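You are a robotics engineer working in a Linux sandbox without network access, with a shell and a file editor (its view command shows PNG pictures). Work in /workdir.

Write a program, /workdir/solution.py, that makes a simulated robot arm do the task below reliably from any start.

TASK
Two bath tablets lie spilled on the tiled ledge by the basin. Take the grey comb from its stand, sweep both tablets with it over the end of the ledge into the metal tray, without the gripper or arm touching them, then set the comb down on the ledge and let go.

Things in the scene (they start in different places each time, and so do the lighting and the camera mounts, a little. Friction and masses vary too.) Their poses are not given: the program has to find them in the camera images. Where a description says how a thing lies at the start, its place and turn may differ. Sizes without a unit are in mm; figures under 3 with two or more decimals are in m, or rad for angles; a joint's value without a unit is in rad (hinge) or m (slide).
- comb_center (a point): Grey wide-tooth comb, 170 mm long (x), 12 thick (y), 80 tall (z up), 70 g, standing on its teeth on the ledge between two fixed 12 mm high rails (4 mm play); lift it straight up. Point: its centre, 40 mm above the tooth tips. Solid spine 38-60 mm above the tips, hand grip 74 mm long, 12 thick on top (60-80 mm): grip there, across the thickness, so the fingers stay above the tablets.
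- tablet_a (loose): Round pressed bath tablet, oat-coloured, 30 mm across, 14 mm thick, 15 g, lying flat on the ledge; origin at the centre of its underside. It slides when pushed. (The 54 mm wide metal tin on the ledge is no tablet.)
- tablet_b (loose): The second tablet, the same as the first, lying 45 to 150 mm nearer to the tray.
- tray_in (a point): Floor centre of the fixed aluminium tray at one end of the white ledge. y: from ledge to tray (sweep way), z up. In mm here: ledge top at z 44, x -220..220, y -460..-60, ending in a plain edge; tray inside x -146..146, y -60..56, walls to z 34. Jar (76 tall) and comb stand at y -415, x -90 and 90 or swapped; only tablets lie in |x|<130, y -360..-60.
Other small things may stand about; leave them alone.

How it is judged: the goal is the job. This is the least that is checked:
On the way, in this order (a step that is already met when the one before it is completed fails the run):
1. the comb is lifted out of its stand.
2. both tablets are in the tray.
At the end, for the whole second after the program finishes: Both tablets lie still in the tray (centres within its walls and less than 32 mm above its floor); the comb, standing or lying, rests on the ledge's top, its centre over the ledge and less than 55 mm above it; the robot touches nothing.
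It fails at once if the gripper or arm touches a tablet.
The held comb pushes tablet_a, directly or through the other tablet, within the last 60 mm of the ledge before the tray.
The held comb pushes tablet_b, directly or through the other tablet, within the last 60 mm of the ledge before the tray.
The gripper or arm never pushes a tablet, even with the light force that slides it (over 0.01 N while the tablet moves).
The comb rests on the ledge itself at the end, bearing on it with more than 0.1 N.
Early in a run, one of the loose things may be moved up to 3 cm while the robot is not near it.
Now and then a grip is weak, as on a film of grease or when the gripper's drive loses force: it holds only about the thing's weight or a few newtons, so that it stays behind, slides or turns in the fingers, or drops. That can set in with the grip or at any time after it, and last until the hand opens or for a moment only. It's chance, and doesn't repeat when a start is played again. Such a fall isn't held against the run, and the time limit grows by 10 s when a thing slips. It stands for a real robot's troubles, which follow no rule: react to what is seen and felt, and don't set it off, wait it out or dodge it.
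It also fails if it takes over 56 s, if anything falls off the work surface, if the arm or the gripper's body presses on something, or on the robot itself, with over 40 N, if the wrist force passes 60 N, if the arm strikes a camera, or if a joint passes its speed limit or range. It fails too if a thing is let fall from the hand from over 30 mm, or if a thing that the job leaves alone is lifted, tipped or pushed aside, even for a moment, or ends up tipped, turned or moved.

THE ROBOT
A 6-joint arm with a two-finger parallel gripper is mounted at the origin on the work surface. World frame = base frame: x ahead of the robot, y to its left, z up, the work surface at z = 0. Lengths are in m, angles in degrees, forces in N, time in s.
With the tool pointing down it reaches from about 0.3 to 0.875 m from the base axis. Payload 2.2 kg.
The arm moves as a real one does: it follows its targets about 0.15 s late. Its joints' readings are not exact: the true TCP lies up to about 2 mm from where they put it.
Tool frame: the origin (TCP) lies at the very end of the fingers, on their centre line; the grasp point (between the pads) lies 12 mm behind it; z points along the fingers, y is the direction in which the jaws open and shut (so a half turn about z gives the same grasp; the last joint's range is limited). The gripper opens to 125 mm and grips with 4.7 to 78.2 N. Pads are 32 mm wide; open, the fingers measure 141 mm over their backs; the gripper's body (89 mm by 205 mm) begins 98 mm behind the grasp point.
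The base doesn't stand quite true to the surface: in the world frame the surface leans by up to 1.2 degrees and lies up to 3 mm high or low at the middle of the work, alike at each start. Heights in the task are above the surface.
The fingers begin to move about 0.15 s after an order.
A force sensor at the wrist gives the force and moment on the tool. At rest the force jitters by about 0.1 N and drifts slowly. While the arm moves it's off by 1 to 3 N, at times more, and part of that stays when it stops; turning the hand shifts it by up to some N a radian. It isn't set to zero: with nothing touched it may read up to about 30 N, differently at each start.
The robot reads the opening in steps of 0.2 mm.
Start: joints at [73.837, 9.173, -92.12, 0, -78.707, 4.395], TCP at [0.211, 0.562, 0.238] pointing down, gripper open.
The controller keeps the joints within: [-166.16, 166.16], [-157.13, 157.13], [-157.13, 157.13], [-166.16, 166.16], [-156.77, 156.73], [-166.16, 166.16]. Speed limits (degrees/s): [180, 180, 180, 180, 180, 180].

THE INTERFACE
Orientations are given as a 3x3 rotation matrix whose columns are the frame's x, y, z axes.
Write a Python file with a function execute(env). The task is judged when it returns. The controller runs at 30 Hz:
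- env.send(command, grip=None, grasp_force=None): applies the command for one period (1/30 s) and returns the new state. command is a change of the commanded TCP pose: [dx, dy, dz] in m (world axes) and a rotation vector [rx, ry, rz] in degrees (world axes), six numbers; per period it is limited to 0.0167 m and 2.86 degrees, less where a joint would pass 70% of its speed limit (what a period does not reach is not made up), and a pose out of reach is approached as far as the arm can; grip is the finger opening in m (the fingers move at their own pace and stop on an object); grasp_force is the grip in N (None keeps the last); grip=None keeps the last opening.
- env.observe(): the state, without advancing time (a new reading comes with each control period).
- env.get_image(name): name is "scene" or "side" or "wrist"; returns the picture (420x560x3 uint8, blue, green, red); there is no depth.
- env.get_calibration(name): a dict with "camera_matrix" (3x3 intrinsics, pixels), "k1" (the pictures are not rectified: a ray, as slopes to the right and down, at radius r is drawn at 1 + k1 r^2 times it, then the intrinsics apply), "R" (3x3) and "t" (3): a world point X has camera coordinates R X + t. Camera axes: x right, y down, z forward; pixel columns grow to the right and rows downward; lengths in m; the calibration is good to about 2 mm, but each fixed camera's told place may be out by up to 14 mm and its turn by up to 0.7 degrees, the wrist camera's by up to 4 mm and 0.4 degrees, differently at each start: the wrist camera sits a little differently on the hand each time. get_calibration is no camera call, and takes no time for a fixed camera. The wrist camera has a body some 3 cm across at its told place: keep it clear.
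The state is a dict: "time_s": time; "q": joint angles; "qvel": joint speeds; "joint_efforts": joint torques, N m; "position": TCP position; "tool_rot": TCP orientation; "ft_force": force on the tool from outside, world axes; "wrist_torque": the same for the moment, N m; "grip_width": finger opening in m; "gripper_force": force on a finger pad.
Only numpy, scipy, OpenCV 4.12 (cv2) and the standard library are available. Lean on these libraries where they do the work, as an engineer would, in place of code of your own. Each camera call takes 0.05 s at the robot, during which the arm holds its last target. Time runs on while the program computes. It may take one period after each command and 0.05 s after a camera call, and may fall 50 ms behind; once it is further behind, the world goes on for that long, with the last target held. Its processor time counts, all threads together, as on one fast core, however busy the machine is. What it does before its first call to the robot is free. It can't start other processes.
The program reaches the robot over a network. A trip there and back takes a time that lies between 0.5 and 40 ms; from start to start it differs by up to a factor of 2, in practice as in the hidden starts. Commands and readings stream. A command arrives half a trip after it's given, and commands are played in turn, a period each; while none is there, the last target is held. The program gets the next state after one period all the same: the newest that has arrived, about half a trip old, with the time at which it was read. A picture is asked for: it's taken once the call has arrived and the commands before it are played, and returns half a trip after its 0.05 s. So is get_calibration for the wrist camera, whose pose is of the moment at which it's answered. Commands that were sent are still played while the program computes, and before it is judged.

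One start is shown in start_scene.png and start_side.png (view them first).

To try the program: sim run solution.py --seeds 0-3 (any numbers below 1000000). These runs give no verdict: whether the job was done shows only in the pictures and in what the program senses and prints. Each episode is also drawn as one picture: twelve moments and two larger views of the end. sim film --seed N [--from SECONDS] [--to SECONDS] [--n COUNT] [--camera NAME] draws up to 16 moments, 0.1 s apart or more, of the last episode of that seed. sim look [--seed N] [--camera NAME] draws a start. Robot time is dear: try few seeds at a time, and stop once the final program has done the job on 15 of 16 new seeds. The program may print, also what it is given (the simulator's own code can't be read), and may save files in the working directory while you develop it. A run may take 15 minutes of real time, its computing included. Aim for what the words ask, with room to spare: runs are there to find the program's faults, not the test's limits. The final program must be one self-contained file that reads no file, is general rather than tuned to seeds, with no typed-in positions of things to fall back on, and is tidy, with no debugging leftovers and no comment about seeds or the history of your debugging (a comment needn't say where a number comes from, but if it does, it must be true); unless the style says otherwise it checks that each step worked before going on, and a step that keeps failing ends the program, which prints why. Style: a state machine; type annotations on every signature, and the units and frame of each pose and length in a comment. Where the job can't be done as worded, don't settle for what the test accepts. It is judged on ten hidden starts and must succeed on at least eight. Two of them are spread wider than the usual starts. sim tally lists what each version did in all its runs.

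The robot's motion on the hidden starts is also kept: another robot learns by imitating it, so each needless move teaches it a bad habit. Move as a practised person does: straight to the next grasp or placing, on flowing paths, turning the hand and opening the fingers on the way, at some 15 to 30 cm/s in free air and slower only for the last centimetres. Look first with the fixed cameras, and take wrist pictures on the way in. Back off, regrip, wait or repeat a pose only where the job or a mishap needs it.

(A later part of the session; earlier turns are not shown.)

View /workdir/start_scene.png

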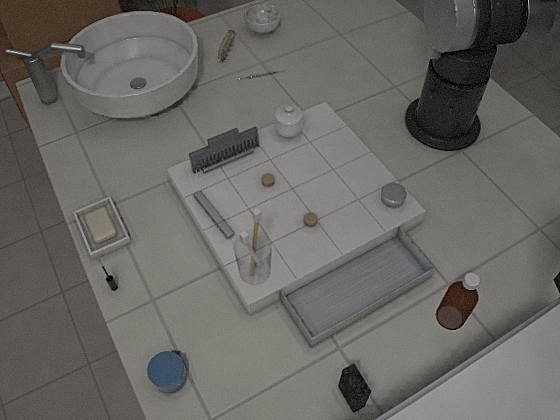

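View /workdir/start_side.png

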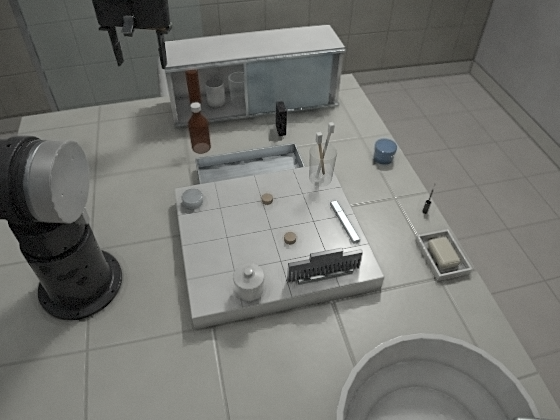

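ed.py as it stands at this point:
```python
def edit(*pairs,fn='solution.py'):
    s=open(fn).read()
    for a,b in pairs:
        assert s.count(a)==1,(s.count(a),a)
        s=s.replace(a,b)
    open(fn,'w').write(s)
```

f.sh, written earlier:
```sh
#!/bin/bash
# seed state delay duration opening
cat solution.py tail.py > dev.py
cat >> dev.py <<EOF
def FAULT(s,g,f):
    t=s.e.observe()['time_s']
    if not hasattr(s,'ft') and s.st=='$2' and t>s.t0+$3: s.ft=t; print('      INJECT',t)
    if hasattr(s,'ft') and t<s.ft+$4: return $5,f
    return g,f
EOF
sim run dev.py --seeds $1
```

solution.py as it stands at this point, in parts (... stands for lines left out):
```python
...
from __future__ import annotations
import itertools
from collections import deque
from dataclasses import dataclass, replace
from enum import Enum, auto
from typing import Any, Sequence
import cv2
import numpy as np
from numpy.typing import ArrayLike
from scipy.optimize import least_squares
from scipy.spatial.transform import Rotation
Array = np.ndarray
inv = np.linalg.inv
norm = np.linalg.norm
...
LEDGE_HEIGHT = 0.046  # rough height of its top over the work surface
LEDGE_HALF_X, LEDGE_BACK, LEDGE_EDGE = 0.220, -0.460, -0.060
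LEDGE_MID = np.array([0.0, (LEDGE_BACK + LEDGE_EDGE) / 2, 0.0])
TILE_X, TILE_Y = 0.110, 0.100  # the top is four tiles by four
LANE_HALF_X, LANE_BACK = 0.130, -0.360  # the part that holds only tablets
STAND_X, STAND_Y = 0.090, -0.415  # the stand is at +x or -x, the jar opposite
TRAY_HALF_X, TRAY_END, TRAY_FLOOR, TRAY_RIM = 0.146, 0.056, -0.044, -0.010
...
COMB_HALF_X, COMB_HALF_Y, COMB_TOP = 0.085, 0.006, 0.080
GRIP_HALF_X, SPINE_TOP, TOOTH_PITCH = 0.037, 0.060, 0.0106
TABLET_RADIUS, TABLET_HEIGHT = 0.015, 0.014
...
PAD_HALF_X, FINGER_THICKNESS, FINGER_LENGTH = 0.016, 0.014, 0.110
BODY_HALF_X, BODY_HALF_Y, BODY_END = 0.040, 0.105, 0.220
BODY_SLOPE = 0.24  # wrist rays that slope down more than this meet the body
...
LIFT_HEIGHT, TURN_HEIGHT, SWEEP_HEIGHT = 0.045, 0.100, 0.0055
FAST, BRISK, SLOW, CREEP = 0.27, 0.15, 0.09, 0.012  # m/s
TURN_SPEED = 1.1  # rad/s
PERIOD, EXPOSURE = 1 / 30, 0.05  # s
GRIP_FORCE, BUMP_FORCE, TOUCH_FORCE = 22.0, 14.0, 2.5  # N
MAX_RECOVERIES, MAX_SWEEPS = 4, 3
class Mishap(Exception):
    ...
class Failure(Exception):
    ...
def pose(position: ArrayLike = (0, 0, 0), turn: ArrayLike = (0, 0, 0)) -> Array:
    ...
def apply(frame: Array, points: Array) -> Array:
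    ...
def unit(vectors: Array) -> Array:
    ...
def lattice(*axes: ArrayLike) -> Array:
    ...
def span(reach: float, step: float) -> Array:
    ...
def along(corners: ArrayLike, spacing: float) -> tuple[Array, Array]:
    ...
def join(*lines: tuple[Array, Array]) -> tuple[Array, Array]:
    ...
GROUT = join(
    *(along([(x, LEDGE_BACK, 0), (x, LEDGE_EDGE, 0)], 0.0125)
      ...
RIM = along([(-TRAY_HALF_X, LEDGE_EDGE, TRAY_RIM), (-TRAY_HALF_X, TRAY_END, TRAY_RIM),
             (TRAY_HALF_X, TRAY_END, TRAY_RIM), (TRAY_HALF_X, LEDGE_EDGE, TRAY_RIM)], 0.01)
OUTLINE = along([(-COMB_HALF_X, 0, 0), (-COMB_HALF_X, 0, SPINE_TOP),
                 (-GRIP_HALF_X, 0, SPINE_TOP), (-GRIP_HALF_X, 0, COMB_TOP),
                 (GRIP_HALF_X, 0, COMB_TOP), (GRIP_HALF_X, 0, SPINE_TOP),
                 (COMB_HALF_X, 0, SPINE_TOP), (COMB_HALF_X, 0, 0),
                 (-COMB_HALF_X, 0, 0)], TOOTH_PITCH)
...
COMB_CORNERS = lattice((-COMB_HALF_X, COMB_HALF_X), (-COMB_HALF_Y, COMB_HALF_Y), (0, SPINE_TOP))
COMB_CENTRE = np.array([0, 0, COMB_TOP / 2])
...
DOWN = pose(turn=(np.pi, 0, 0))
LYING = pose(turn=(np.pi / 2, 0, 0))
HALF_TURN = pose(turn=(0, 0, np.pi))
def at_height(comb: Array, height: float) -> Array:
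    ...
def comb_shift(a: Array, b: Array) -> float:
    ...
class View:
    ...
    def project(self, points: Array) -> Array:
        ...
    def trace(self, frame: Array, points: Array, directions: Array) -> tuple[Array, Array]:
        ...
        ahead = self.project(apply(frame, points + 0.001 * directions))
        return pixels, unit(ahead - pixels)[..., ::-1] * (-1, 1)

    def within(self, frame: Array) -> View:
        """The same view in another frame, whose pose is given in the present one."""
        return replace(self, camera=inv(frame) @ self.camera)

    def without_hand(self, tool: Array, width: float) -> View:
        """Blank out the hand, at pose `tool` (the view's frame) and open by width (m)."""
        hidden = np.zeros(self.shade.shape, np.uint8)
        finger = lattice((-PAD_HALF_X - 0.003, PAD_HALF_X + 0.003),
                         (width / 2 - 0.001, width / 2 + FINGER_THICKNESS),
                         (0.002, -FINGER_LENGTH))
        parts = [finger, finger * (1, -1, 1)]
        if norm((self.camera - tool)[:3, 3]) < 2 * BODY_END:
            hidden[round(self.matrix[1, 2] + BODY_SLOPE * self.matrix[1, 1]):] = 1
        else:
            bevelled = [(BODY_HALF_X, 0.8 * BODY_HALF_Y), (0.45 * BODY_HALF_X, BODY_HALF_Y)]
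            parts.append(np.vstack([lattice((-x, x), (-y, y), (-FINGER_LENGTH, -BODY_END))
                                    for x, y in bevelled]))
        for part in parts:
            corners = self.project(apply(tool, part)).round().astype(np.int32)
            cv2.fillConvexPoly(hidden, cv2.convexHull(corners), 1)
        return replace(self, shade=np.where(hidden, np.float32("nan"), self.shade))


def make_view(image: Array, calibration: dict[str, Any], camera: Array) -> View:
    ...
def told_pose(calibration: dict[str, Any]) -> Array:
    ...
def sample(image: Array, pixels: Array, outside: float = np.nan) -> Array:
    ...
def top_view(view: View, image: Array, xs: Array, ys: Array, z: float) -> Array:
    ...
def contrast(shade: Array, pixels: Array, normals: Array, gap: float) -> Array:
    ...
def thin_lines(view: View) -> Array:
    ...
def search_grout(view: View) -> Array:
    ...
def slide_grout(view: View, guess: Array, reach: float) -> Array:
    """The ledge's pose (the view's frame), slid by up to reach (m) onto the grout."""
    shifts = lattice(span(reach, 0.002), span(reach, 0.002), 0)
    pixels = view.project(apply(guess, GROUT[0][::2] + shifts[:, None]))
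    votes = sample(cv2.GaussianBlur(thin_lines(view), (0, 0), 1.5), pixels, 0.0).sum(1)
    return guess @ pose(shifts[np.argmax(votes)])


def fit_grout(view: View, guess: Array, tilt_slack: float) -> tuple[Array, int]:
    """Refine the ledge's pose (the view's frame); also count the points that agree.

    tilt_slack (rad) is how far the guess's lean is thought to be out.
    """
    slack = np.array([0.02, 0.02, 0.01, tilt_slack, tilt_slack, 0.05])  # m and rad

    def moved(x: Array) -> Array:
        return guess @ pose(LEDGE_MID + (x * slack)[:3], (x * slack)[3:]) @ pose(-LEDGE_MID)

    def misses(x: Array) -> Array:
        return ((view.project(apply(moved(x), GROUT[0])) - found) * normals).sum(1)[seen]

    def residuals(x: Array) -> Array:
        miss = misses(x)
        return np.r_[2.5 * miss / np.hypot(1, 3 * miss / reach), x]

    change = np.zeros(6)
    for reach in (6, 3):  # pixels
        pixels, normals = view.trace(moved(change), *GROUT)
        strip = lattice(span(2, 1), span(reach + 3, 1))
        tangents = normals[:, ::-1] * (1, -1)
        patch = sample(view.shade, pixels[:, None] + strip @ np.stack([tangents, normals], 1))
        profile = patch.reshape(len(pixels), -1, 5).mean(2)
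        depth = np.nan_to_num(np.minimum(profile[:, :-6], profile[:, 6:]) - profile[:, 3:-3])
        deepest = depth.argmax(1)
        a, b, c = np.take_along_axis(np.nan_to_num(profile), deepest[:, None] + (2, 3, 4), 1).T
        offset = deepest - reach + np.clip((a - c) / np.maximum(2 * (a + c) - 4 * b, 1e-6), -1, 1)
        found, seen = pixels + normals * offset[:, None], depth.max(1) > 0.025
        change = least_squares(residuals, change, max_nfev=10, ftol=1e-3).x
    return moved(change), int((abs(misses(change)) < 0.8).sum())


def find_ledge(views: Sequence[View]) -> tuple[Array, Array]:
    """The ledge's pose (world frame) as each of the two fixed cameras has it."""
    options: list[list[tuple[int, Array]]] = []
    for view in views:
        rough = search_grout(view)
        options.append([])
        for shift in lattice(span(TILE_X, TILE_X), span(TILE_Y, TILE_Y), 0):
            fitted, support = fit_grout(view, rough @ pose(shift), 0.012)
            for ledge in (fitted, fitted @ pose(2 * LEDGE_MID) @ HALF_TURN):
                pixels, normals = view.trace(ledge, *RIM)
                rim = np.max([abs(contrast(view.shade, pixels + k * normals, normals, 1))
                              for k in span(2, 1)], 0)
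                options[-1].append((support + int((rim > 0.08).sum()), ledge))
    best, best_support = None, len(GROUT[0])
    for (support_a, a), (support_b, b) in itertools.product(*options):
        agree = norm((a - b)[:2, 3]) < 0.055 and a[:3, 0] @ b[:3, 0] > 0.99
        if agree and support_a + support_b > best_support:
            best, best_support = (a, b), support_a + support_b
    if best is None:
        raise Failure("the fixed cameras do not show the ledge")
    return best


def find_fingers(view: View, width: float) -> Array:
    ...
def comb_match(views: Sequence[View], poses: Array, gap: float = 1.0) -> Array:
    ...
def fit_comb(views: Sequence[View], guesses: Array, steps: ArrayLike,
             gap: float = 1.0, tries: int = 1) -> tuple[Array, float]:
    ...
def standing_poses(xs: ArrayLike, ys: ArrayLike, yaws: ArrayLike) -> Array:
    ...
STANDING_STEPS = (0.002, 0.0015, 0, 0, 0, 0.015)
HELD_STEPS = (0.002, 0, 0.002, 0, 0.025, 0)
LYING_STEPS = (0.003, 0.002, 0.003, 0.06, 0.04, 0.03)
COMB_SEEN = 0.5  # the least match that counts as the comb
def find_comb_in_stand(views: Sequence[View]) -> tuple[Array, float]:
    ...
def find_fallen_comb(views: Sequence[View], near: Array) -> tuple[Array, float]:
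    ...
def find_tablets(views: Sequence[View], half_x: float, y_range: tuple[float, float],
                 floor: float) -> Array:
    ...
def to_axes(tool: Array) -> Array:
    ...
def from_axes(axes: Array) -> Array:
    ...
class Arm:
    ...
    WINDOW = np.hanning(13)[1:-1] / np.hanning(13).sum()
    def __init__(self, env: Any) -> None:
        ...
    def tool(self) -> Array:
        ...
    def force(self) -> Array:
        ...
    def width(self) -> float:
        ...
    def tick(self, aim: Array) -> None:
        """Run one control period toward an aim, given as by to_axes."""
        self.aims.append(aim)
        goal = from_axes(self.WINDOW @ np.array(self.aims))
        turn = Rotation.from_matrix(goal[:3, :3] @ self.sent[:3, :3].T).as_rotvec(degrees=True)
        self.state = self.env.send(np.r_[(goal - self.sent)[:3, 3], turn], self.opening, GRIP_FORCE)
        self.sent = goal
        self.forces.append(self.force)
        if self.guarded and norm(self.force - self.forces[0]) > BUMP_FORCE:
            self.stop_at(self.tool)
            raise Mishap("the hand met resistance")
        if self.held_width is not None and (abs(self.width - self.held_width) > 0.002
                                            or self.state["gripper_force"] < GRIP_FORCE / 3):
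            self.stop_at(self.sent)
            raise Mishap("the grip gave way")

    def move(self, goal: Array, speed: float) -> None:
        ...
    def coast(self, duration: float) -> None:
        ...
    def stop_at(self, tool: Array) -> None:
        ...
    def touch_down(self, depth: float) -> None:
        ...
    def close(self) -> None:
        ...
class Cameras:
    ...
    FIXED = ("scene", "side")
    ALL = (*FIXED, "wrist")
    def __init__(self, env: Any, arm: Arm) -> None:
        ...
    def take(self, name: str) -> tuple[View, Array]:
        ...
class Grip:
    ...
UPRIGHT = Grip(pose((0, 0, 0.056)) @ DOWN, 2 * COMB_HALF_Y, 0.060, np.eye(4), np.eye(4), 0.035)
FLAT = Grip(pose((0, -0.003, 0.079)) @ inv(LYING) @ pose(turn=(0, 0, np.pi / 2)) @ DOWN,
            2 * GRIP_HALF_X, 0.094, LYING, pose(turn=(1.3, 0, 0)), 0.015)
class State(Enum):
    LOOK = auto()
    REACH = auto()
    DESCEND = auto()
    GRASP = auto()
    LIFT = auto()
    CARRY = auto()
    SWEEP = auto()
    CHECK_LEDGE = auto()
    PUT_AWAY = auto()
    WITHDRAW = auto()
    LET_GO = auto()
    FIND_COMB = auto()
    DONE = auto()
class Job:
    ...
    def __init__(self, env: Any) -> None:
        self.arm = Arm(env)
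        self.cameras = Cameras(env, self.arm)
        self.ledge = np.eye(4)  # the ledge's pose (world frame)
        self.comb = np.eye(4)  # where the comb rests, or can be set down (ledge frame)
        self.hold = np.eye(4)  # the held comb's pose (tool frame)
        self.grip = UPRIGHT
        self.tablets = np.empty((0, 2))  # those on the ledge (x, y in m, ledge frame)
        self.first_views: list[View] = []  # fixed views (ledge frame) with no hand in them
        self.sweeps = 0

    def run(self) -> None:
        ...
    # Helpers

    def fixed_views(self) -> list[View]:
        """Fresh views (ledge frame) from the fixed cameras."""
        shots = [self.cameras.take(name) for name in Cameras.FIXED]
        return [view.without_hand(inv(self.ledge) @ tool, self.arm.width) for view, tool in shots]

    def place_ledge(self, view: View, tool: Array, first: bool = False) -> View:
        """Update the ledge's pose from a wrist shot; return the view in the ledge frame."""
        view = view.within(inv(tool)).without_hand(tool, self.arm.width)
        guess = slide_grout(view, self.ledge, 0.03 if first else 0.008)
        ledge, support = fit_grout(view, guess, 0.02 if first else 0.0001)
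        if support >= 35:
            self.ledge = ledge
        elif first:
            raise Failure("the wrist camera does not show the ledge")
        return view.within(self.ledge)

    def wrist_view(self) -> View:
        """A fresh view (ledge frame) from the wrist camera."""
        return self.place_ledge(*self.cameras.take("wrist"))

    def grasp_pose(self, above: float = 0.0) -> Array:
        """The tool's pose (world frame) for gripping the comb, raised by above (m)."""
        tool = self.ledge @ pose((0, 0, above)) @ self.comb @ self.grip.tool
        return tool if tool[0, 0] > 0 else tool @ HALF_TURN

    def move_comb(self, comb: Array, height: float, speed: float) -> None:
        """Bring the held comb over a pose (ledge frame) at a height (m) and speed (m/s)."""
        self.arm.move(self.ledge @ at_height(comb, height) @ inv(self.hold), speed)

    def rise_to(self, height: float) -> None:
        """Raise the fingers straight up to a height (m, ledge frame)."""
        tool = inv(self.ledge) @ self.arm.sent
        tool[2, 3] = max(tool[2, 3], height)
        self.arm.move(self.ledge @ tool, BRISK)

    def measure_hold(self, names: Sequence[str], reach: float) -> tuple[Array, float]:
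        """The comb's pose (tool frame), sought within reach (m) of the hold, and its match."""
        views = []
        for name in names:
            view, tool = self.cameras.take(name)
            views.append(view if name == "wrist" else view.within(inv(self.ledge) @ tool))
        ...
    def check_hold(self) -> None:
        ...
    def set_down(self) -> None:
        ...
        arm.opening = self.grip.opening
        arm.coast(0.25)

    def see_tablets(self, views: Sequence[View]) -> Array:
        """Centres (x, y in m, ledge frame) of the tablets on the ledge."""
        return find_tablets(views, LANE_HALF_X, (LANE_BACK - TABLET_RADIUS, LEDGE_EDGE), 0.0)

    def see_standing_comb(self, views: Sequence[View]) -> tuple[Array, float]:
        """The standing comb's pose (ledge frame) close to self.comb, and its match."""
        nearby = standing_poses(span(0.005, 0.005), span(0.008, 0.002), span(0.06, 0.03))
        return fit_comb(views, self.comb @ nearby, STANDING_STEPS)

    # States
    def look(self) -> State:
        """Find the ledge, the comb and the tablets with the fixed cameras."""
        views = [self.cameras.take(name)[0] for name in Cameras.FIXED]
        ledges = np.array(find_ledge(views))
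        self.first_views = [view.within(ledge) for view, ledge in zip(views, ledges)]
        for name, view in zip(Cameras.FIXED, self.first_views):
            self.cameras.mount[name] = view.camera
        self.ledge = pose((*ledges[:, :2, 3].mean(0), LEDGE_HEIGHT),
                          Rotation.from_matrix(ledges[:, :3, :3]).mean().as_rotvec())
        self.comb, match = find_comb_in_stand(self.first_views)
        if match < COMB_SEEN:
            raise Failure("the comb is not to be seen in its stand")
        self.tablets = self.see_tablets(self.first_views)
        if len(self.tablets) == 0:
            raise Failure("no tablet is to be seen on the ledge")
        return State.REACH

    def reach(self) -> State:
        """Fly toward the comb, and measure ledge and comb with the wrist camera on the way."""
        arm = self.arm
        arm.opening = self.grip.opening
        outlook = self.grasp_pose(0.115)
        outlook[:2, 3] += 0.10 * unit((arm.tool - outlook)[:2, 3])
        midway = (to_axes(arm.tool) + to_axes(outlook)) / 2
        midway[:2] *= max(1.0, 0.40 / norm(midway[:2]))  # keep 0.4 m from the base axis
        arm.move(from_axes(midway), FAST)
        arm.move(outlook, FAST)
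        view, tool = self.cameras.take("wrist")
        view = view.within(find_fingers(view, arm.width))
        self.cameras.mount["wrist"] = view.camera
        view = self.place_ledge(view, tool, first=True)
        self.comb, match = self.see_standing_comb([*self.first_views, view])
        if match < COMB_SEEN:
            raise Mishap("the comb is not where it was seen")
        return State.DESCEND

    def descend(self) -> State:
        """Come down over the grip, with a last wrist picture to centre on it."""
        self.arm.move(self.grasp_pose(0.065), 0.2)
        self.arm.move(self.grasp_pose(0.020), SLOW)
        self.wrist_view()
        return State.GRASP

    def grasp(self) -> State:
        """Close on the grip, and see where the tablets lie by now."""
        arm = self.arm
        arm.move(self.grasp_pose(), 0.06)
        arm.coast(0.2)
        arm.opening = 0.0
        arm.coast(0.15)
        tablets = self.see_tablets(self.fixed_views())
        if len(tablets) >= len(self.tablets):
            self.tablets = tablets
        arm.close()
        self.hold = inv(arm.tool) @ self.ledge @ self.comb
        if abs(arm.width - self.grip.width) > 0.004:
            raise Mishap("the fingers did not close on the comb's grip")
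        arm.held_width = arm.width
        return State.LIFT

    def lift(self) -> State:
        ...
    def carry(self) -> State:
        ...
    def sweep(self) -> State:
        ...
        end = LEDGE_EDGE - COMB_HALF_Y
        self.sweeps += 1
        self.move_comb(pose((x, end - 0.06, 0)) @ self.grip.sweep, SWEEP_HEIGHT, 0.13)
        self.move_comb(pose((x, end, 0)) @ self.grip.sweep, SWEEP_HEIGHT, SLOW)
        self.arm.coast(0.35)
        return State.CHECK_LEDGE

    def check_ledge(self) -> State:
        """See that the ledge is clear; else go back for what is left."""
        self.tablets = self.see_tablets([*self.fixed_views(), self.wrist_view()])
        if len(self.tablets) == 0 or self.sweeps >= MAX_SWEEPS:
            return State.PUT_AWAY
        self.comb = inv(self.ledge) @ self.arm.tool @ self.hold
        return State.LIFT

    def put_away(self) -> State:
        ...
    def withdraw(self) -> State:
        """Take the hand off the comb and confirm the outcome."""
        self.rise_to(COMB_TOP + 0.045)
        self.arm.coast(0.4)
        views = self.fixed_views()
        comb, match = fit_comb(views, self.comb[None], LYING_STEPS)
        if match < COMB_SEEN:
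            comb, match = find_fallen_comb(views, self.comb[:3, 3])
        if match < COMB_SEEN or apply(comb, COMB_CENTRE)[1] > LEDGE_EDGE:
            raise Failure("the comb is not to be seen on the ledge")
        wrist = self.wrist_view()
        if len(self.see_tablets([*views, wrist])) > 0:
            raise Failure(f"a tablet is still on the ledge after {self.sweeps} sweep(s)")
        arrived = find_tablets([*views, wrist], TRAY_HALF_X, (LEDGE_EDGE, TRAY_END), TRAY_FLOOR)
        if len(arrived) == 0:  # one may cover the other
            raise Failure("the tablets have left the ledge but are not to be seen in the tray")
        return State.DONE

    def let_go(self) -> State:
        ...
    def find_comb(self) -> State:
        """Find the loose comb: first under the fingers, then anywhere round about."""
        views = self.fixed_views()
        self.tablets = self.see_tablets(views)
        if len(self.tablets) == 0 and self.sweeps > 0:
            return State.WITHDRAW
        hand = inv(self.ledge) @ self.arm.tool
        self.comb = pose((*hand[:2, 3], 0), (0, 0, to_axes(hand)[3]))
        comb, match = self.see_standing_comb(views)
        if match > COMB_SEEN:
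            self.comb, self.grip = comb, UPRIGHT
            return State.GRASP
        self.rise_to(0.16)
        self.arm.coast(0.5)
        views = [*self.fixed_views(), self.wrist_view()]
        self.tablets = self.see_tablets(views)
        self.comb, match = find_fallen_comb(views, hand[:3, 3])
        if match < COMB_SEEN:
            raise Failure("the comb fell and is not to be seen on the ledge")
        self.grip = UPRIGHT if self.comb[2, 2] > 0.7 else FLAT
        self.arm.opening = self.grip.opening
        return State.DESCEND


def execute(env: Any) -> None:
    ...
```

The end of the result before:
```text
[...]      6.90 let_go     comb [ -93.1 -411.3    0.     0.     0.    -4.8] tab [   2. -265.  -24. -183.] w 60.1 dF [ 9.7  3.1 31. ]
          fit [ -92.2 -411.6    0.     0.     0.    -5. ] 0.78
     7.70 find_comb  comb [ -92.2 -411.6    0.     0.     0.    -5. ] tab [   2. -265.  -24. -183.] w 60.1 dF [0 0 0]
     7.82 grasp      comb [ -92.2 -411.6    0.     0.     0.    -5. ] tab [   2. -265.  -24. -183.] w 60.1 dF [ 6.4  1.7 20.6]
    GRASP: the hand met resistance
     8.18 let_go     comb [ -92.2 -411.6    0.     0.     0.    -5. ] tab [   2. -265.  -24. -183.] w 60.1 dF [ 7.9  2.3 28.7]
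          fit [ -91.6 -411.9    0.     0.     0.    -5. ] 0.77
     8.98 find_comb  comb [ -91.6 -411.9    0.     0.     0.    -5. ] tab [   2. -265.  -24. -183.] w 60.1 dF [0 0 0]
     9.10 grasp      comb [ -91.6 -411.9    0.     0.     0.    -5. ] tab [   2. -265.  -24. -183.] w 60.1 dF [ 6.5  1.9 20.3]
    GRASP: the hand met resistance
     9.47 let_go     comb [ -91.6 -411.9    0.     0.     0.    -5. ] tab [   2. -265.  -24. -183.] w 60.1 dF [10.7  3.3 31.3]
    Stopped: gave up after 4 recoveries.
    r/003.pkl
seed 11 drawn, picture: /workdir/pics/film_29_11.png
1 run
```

```bash
cd /workdir; cat > t7.py <<'E'
from solution import *
import pickle,sys
np.set_printoptions(precision=1,suppress=True,linewidth=200)
o=[]
for k in sys.argv[1:]:
    log,pics=pickle.load(open('r/%03d.pkl'%int(k),'rb'))
    for p in pics:
        if p['name']!='wrist' or p['st'] not in('reach','descend'):continue
        v=make_view(p['im'],p['cal'],p['cam']).within(inv(p['tool'])).without_hand(p['tool'],p['w'])
        g=slide_grout(v,p['L'],.03);M,n=fit_grout(v,g,.02)
        print(k,p['st'],(g-p['L'])[:3,3]*1e3,n,M[:2,2]*1e3,np.isfinite(sample(v.shade,v.project(apply(M,GROUT[0])))).sum())
        im=p['im'].copy()
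        for L,c in((p['L'],(0,0,255)),(M,(0,200,0))):
            for q in v.project(apply(L,GROUT[0])): cv2.circle(im,tuple(q.round().astype(int).tolist()),1,c,-1)
        o+=[im,cv2.cvtColor(np.clip(thin_lines(v)*2000+100,0,255).astype(np.uint8),cv2.COLOR_GRAY2BGR)]
cv2.imwrite('m.png',np.vstack([np.hstack(o[i:i+4]) for i in range(0,len(o)//4*4,4)][:4]))
E
python3 t7.py 0 2 3
```

View /workdir/m.png

```text
0 reach [4.1 1.8 0. ] 110 [-6.5 -5.4] 125
0 descend [0. 0. 0.] 83 [-8.7 -6. ] 98
2 reach [ 4.  -0.5 -0. ] 132 [ -5.9 -12.1] 145
2 descend [0. 0. 0.] 59 [-4.8 -8.9] 69
3 reach [0. 0. 0.] 58 [-4.4  1.7] 127
3 descend [ -1.7 -13.9  -0.1] 48 [-3.7 -5.1] 114
```

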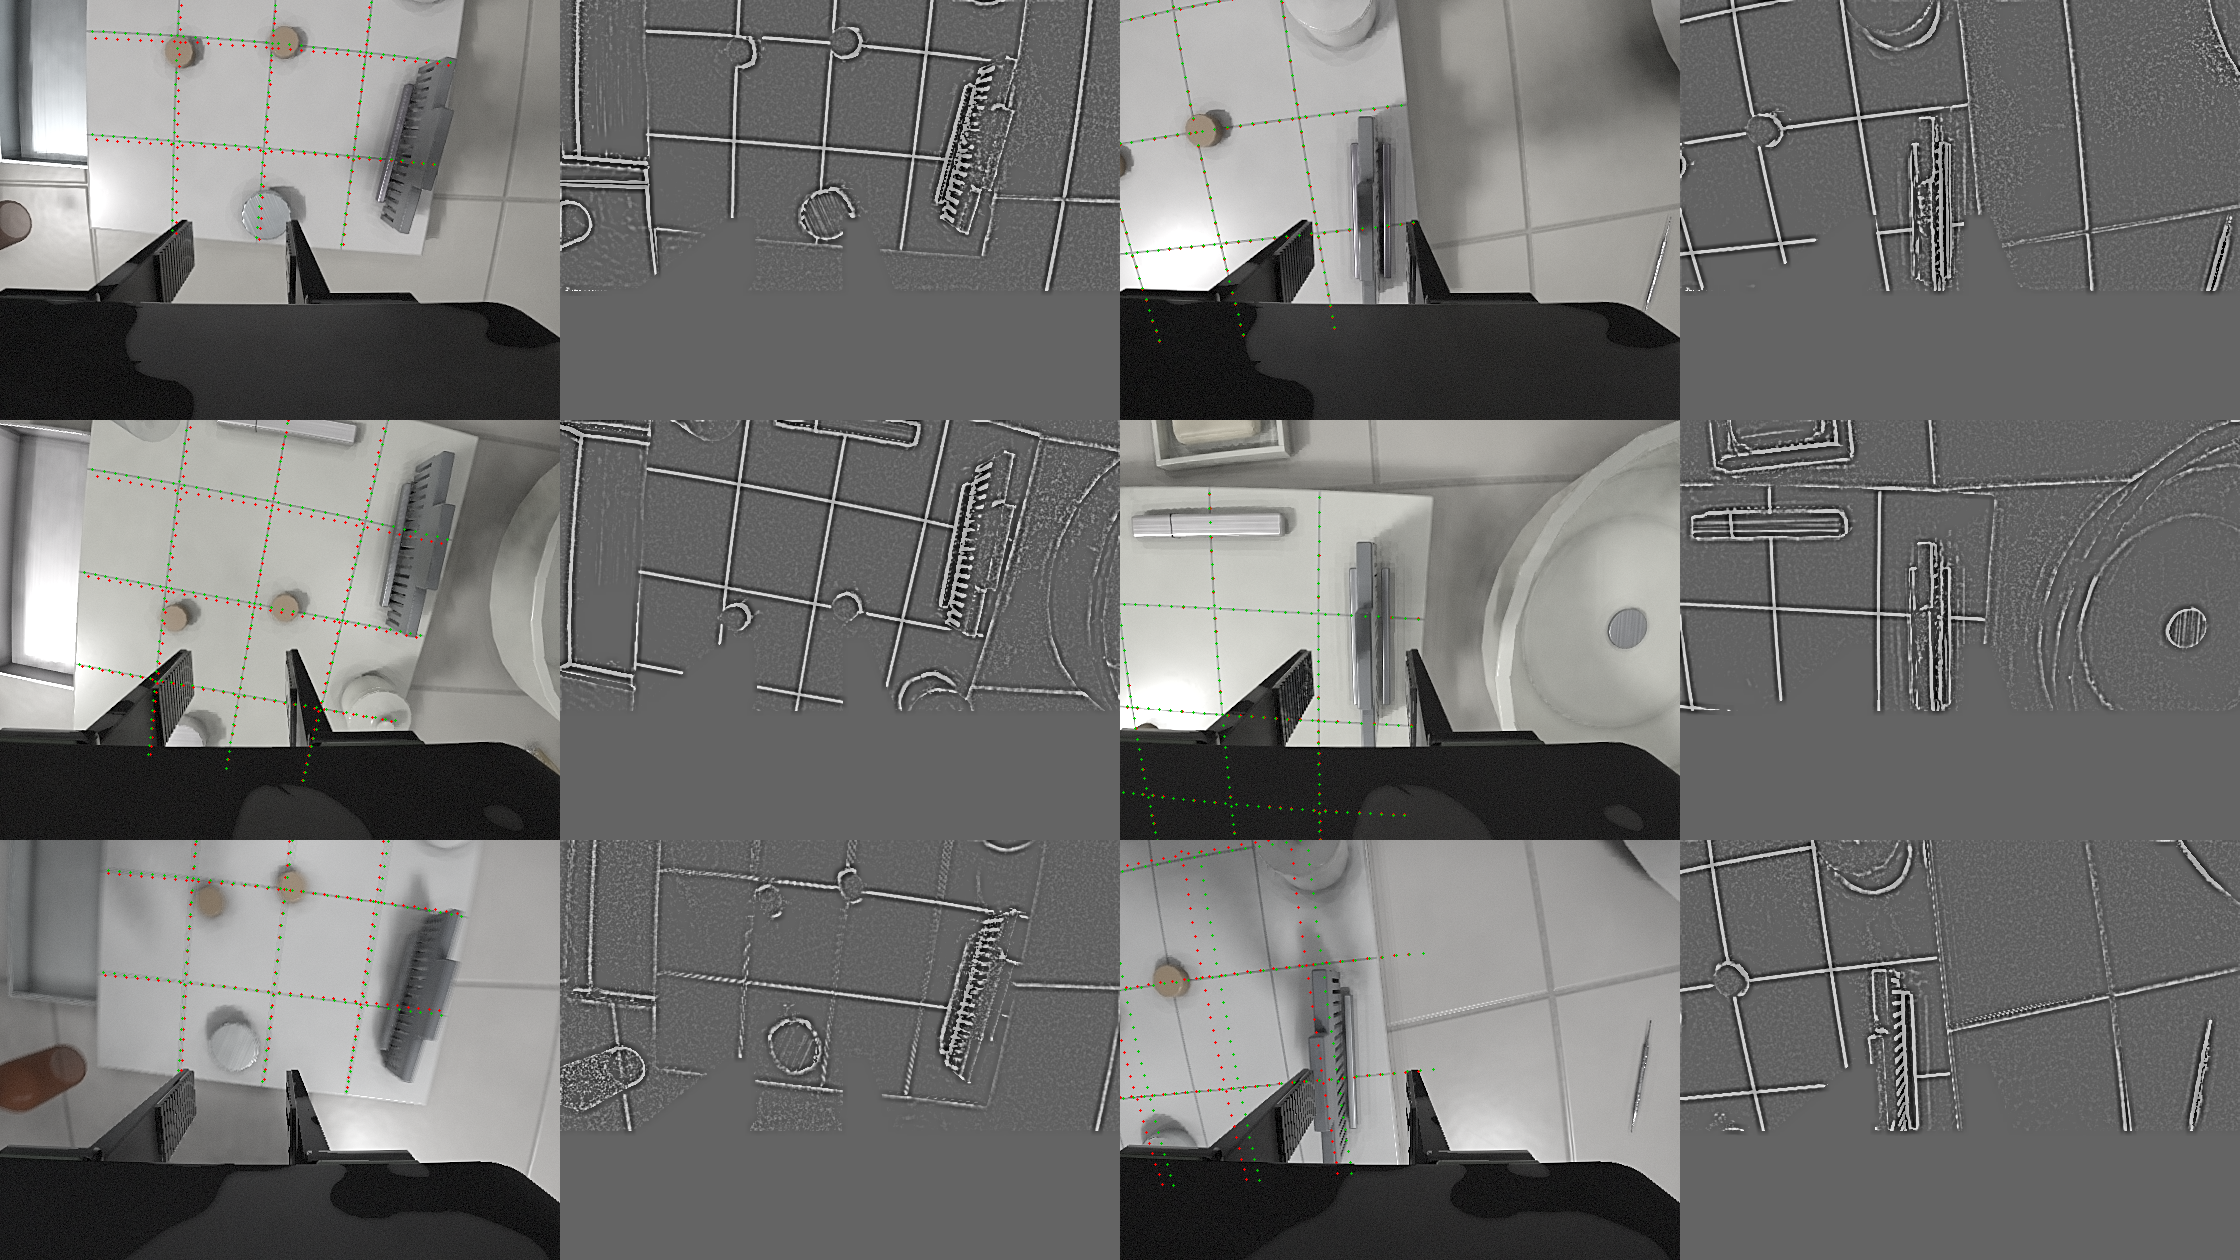

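```bash
cd /workdir; python3 - <<'E'
from ed import edit
s=open('solution.py').read()
cut=lambda a,b:s[s.index(a):s.index(b)]
edit(('''    def without_hand(self''','''    def halved(self) -> View:
        """The view at half the resolution, in which motion blur matters less."""
        return replace(self, image=cv2.pyrDown(self.image), shade=cv2.pyrDown(self.shade),
                       matrix=np.diag((0.5, 0.5, 1)) @ self.matrix)

    def without_hand(self'''),
('''tilt_slack: float) -> tuple[Array, int]:
    """Refine the ledge's pose (the view's frame); also count the points that agree.
''','''tilt_slack: float) -> tuple[Array, Array]:
    """Refine the ledge's pose (the view's frame); also mark the GROUT points that agree.
'''),
("""- found) * normals).sum(1)[seen]""","""- found) * normals).sum(1)"""),
("miss = misses(x)\n","miss = misses(x)[seen]\n"),
("""    return moved(change), int((abs(misses(change)) < 0.8).sum())
""",'''    return moved(change), seen & (abs(misses(change)) < 0.8)


def track_ledge(view: View, guess: Array, tilt_slack: float) -> Array | None:
    """The ledge's pose (the view's frame), if the grout lines of both directions bear it out."""
    ledge, agree = fit_grout(view, slide_grout(view, guess, 0.03), tilt_slack)
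    visible = np.isfinite(sample(view.shade, view.project(apply(ledge, GROUT[0]))))
    crosswise = GROUT[1][:, 0] > 0.5
    if all(agree[lines].sum() >= max(10, 0.4 * visible[lines].sum())
           for lines in (crosswise, ~crosswise)):
        return ledge
    return None
'''),
("fitted, support = fit_grout","fitted, on_grout = fit_grout"),
("support + int((rim > 0.08).sum())","int(on_grout.sum() + (rim > 0.08).sum())"),
(cut("    def place_ledge","    def grasp_pose"),'''    def wrist_view(self) -> View:
        """A fresh view (ledge frame) from the wrist camera."""
        view, tool = self.cameras.take("wrist")
        return view.without_hand(np.eye(4), self.arm.width).within(inv(tool) @ self.ledge)

    def place_ledge(self, tilt_slack: float) -> View:
        """Correct the ledge's pose from a wrist view (ledge frame), which is returned.

        If a picture on the move will not do, the arm stops for a sharp one.
        """
        for pause in (0.0, 0.5):
            self.arm.coast(pause)
            view = self.wrist_view()
            correction = track_ledge(view, np.eye(4), tilt_slack)
            if correction is not None:
                self.ledge = self.ledge @ correction
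                return view.within(correction)
        raise Mishap("the wrist camera does not show the ledge")

'''),
(cut("        view = self.place_ledge(view, tool, first=True)","    def grasp(self"),'''        view = view.without_hand(np.eye(4), arm.width).within(inv(tool))
        ledge = track_ledge(view.halved(), self.ledge, 0.004)
        if ledge is not None:
            self.ledge = ledge
        return State.DESCEND

    def descend(self) -> State:
        """Come down over the grip, with a close wrist picture to centre on it."""
        self.arm.move(self.grasp_pose(0.075), 0.2)
        self.arm.move(self.grasp_pose(0.034), 0.08)
        view = self.place_ledge(0.004)
        if self.grip is UPRIGHT:
            self.comb, match = fit_comb([*self.comb_views, view], self.comb[None], STANDING_STEPS)
            if match < COMB_SEEN:
                raise Mishap("the comb is not where it was seen")
        return State.GRASP

'''),
("and measure ledge and comb with the wrist camera on the way","and correct the aim with a wrist picture on the way"),
("self.first_views: list[View] = []  # fixed views (ledge frame) with no hand in them","self.comb_views: list[View] = []  # the views (ledge frame) in which the comb was found"),
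("""            self.stop_at(self.tool)
""","""            self.stop_at(pose((0, 0, 0.004)) @ self.tool)
"""),
(cut("    def see_standing_comb","    # States"),""),
("""        views = self.fixed_views()
        self.tablets = self.see_tablets(views)
        if len""","""        views = [self.place_ledge(0.001), *self.fixed_views()]
        self.tablets = self.see_tablets(views)
        if len"""),
("""        self.comb = pose((*hand[:2, 3], 0), (0, 0, to_axes(hand)[3]))
        comb, match = self.see_standing_comb(views)
""","""        x, y, _, yaw = to_axes(hand)[:4]
        under = standing_poses(x + span(0.02, 0.005), y + span(0.015, 0.003), yaw + span(0.12, 0.04))
        comb, match = fit_comb(views, under, STANDING_STEPS)
"""),
("""        views = [*self.fixed_views(), self.wrist_view()]
        self.tablets = self.see_tablets(views)
        self.comb, match = find_fallen_comb(views, hand[:3, 3])""","""        self.comb_views = [self.place_ledge(0.001), *self.fixed_views()]
        self.tablets = self.see_tablets(self.comb_views)
        self.comb, match = find_fallen_comb(self.comb_views, hand[:3, 3])"""),
)
s=open('solution.py').read().replace('first_views','comb_views');open('solution.py','w').write(s)
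t=open('tail.py').read()
edit((t[t.index("    def pl("):t.index("    def tk(")],'''    def tl(v,g,s,f=track_ledge):
        o=f(v,g,s)
        if o is None: print('      ledge NONE'); return o
        L=r.job.ledge@inv(g)@o
        print('      ledge change',((inv(o)-inv(g))@v.camera@[0,0,.3,1])[:3]*1e3,'n',L[:2,2]*1e3); return o
    globals()['track_ledge']=tl
'''),fn='tail.py')
E
cat > t7.py <<'E'
from solution import *
import pickle,sys
np.set_printoptions(precision=1,suppress=True,linewidth=200)
for k in sys.argv[1:]:
    log,pics=pickle.load(open('r/%03d.pkl'%int(k),'rb'))
    for p in pics:
        if p['name']!='wrist':continue
        v=make_view(p['im'],p['cal'],p['cam']).within(inv(p['tool'])).without_hand(p['tool'],p['w'])
        if p['st']=='reach': v=v.halved()
        M,a=fit_grout(v,slide_grout(v,p['L'],.03),.004);vis=np.isfinite(sample(v.shade,v.project(apply(M,GROUT[0]))));c=GROUT[1][:,0]>.5
        print(k,p['st'],((inv(M)-inv(p['L']))@p['tool'])[:3,3]*1e3,M[:2,2]*1e3,a[c].sum(),vis[c].sum(),a[~c].sum(),vis[~c].sum(),'tips',apply(inv(M)@p['tool']@p['hold'],np.array([[-.085,0,0],[.085,0,0]])).ravel()*1e3 if p['st']=='check_ledge' else '')
E
python3 t7.py 0 1 2 3;  ./f.sh 11 carry 0.35 0.3 0.02
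```

```text
0 reach [-3.2 -2.8 -6.5] [-5.  -8.1] 50 61 52 64 tips 
0 descend [-0.4 -0.2  0.5] [-8.3 -5.7] 42 49 41 49 tips 
0 check_tray [ 2.2 -1.3 -0.9] [-7.9 -7.5] 37 38 41 43 tips 
1 reach [ 7.   2.  -9.2] [ -8.5 -11.1] 51 67 47 64 tips 
1 descend [-0.8 -0.4  0.9] [-4.8 -4.1] 30 37 26 32 tips 
1 check_tray [ 1.2 -0.1 -1.2] [-5.1 -4. ] 36 37 42 43 tips 
2 reach [-4.5 -0.2 -9.4] [  0.8 -14.2] 60 66 67 76 tips 
2 descend [-0.  -0.2 -0.5] [ -6.  -10.9] 34 41 25 28 tips 
2 check_ledge [-0.   0.1  0.1] [ -5.3 -14.5] 37 37 42 43 tips [-98.1 -66.8   5.5  71.9 -66.8   5.7]
2 withdraw [-0.   0.1 -0.2] [ -5.6 -12.3] 63 68 59 62 tips 
3 reach [ 1.1 -1.5 -6.5] [-4.3 -5. ] 41 63 51 64 tips 
3 descend [-1.6 13.8  2.8] [-16.6  -2.2] 3 55 44 59 tips 
seed 11: ran (49.72 s, 8.89 s of it while the program computed)
  peaks (forces smoothed over 0.04 s; joint_speed as a share of its limit): {'wrist_N': 22.41, 'joint_speed': 0.32}
  printed:
     0.01 look       comb [ -92.9 -410.3    0.     0.     0.    -5.4] tab [   2. -265.  -24. -183.] w 125.1 dF [0 0 0]
          ledge change [-2.8 -2.4 -8.7] n [-4.3 -5.6]
     0.62 reach      comb [ -92.9 -410.3    0.     0.     0.    -5.4] tab [   2. -265.  -24. -183.] w 60.1 dF [2.5 2.  1.7]
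          ledge change [-0.1 -3.2  3.2] n [-4.5 -1.9]
     2.81 descend    comb [ -92.9 -411.     0.     0.     0.    -5. ] tab [   2. -265.  -24. -183.] w 60.1 dF [3.  5.6 1.8]
     3.88 grasp      comb [ -92.9 -411.     0.     0.     0.    -5. ] tab [   2. -265.  -24. -183.] w 12.0 dF [1.7 1.4 5.6]
          hold ('scene',) [-1.  -0.  -1.5 -0.   0.7 -0. ] 0.89 shift 2.8
     5.16 lift       comb [ -92.9 -411.     0.     0.     0.    -5. ] tab [   2. -265.  -24. -183.] w 12.0 dF [0.9 0.6 3.6]
          INJECT 6.0833
     5.72 carry      comb [ -11. -316.    0.    0.    0.    0.] tab [   2. -265.  -24. -183.] w 12.2 dF [1.6 1.  1.5]
    CARRY: the grip gave way
          hold ('scene', 'side') [-13.   -0.  -30.   -0.    0.7  -0. ] 0.50 shift 33.7
     6.25 let_go     comb [ -11. -316.    0.    0.    0.    0.] tab [   2. -265.  -24. -183.] w 37.0 dF [1.8 1.1 2. ]
          ledge change [ 0.2 -1.4 -2.3] n [-4.8 -2.5]
          fit [ -32.4 -332.8    0.     0.     0.    -0.1] 0.25
          ledge change [-0.3  1.2 -0.7] n [-5.3 -2. ]
          fit [ -78.4 -349.4    0.     0.     0.    -2.9] 0.45
          fit [ -80.2 -359.1    5.1   -0.7  126.6  126.4] 0.76
     9.57 find_comb  comb [ -80.2 -359.1    5.1   -0.7  126.6  126.4] tab [ -24. -181.    0. -265.] w 60.1 dF [1.3 1.1 1.9]
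          ledge change [ 0.2 -2.1  0.7] n [-11.4  -3.5]
    13.07 descend    comb [ -80.2 -359.1    5.1   -0.7  126.6  126.4] tab [ -24. -181.    0. -265.] w 94.0 dF [2.9 3.2 1.8]
    15.06 grasp      comb [ -80.2 -359.1    5.1   -0.7  126.6  126.4] tab [ -24. -183.    0. -265.] w 73.7 dF [1.3 1.4 1.6]
          hold ('scene',) [-0.5  0.  -1.  -0.  -1.8 -0. ] 0.47 shift 4.4
          hold ('scene', 'side', 'wrist') [-0.5  0.  -2.   0.  -2.1  0. ] 0.45 shift 5.9
    16.18 lift       comb [ -80.2 -359.1    5.1   -0.7  126.6  126.4] tab [ -24. -183.    0. -265.] w 73.7 dF [1.7 1.1 2.9]
    LIFT: the comb has shifted in the fingers
          hold ('scene', 'side') [ 0.   0.  -1.   0.  -1.1  0. ] 0.50 shift 2.8
    17.24 let_go     comb [ -80.2 -359.1    7.7   -0.7  126.6  126.4] tab [ -24. -183.    0. -265.] w 91.6 dF [2.3 0.7 7.9]
          ledge change [ 0.2 -0.4 -0.9] n [-11.5  -3.7]
          fit [ -92.6 -294.6    0.     0.     0.    88. ] 0.20
          ledge change [-1.   0.8 -0. ] n [-11.7  -4.1]
          fit [ -76.5 -344.8    0.     0.     0.   -11.5] 0.44
          fit [ -79.6 -359.5    5.3    1.2  125.5  125.4] 0.76
    19.93 find_comb  comb [ -79.6 -359.5    5.3    1.2  125.5  125.4] tab [ -24. -183.    2. -265.] w 94.0 dF [1.6 1.5 1.7]
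          ledge change [ 0.5 -0.5  0.9] n [-12.7  -4.8]
    23.85 descend    comb [ -79.6 -359.5    5.3    1.2  125.5  125.4] tab [ -24. -183.    2. -265.] w 94.0 dF [1.1 1.4 2.2]
    24.81 grasp      comb [ -79.6 -359.5    5.3    1.2  125.5  125.4] tab [ -24. -183.    0. -265.] w 73.7 dF [1.3 0.9 1. ]
          hold ('scene',) [-2.   0.  -1.5 -0.   0.4 -0. ] 0.48 shift 2.9
          hold ('scene', 'side', 'wrist') [-2.   0.  -2.   0.  -0.7  0. ] 0.45 shift 4.1
    25.93 lift       comb [ -79.6 -359.5    5.3    1.2  125.5  125.4] tab [ -24. -183.    0. -265.] w 73.7 dF [1.1 1.2 3.2]
    LIFT: the comb has shifted in the fingers
          hold ('scene', 'side') [-2.  -0.  -1.  -0.   0.7 -0. ] 0.50 shift 2.9
    26.99 let_go     comb [ -79.6 -359.5    7.9    1.2  125.5  125.4] tab [ -24. -183.    0. -265.] w 91.6 dF [2.2 1.  7.2]
          ledge change [ 0.5 -0.3 -0.7] n [-12.1  -4.7]
          fit [ -94.8 -277.7    0.     0.     0.    83.9] 0.20
          ledge change [-0.9  0.7 -0.1] n [-12.2  -4.5]
          fit [ -73.9 -342.5    0.     0.     0.   -13.2] 0.44
          fit [ -79.2 -360.3    5.3    4.5  125.2  125.1] 0.77
    29.68 find_comb  comb [ -79.2 -360.3    5.3    4.5  125.2  125.1] tab [ -24. -183.    2. -265.] w 94.0 dF [1.2 1.4 2. ]
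          ledge change [ 0.5 -0.4  0.9] n [-12.1  -4.2]
    33.40 descend    comb [ -79.2 -360.3    5.3    4.5  125.2  125.1] tab [ -24. -183.    2. -265.] w 94.0 dF [1.  1.3 2.3]
    34.36 grasp      comb [ -79.2 -360.3    5.3    4.5  125.2  125.1] tab [ -24. -183.    0. -265.] w 73.7 dF [1.7 1.1 1.5]
          hold ('scene',) [-2.   0.  -0.5  0.  -1.4 -0. ] 0.45 shift 4.4
          hold ('scene', 'side', 'wrist') [-1.   0.  -1.5 -0.  -1.1 -0. ] 0.45 shift 3.7
    35.48 lift       comb [ -79.2 -360.3    5.3    4.5  125.2  125.1] tab [ -24. -183.    0. -265.] w 73.7 dF [0.8 0.9 1.9]
    LIFT: the comb has shifted in the fingers
          hold ('scene', 'side') [-7.9  0.  -4.   0.   5.9 -0. ] 0.45 shift 15.3
    36.54 let_go     comb [ -79.2 -360.3    6.     4.5  125.2  125.1] tab [ -24. -183.    0. -265.] w 88.3 dF [ 4.7  4.9 56.2]
          ledge change [ 0.3 -0.2 -0.7] n [-11.8  -4.1]
          fit [ -72.9 -275.7    0.     0.     0.    83.7] 0.24
          ledge change [-0.7  0.7 -0. ] n [-12.1  -4.3]
          fit [-112.3 -337.7    0.     0.     0.    -5.1] 0.43
          fit [-115.7 -345.8    1.8    3.5  121.4  128.9] 0.75
    38.42 find_comb  comb [-115.7 -345.8    1.8    3.5  121.4  128.9] tab [ -24. -183.    2. -265.] w 94.0 dF [ 3.2  2.  12.5]
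          ledge change [ 0.7 -0.2  0.2] n [-10.8  -4.3]
    42.46 descend    comb [-115.7 -345.8    1.8    3.5  121.4  128.9] tab [ -24. -183.    2. -265.] w 94.0 dF [1.8 1.4 1.8]
    43.48 grasp      comb [-115.7 -345.8    1.8    3.5  121.4  128.9] tab [ -24. -183.    2. -265.] w 73.7 dF [2.3 1.3 4.3]
          hold ('scene',) [-2.   0.  -1.  -0.   1.4 -0. ] 0.46 shift 3.7
          hold ('scene', 'side', 'wrist') [ 1.5  0.  -1.  -0.  -0.7 -0. ] 0.45 shift 2.6
    44.60 lift       comb [-115.7 -345.8    1.8    3.5  121.4  128.9] tab [ -24. -183.    2. -265.] w 73.7 dF [1.4 0.7 2.5]
    LIFT: the comb has shifted in the fingers
          hold ('scene', 'side') [ 0.5  0.  -1.  -0.  -2.1 -0. ] 0.52 shift 4.5
    45.70 let_go     comb [-115.7 -345.8    6.4    3.5  121.4  128.9] tab [ -24. -183.    2. -265.] w 91.6 dF [1.2 1.  1.6]
    Stopped: gave up after 4 recoveries.
    r/004.pkl
seed 11 drawn, picture: /workdir/pics/film_30_11.png
1 run
```

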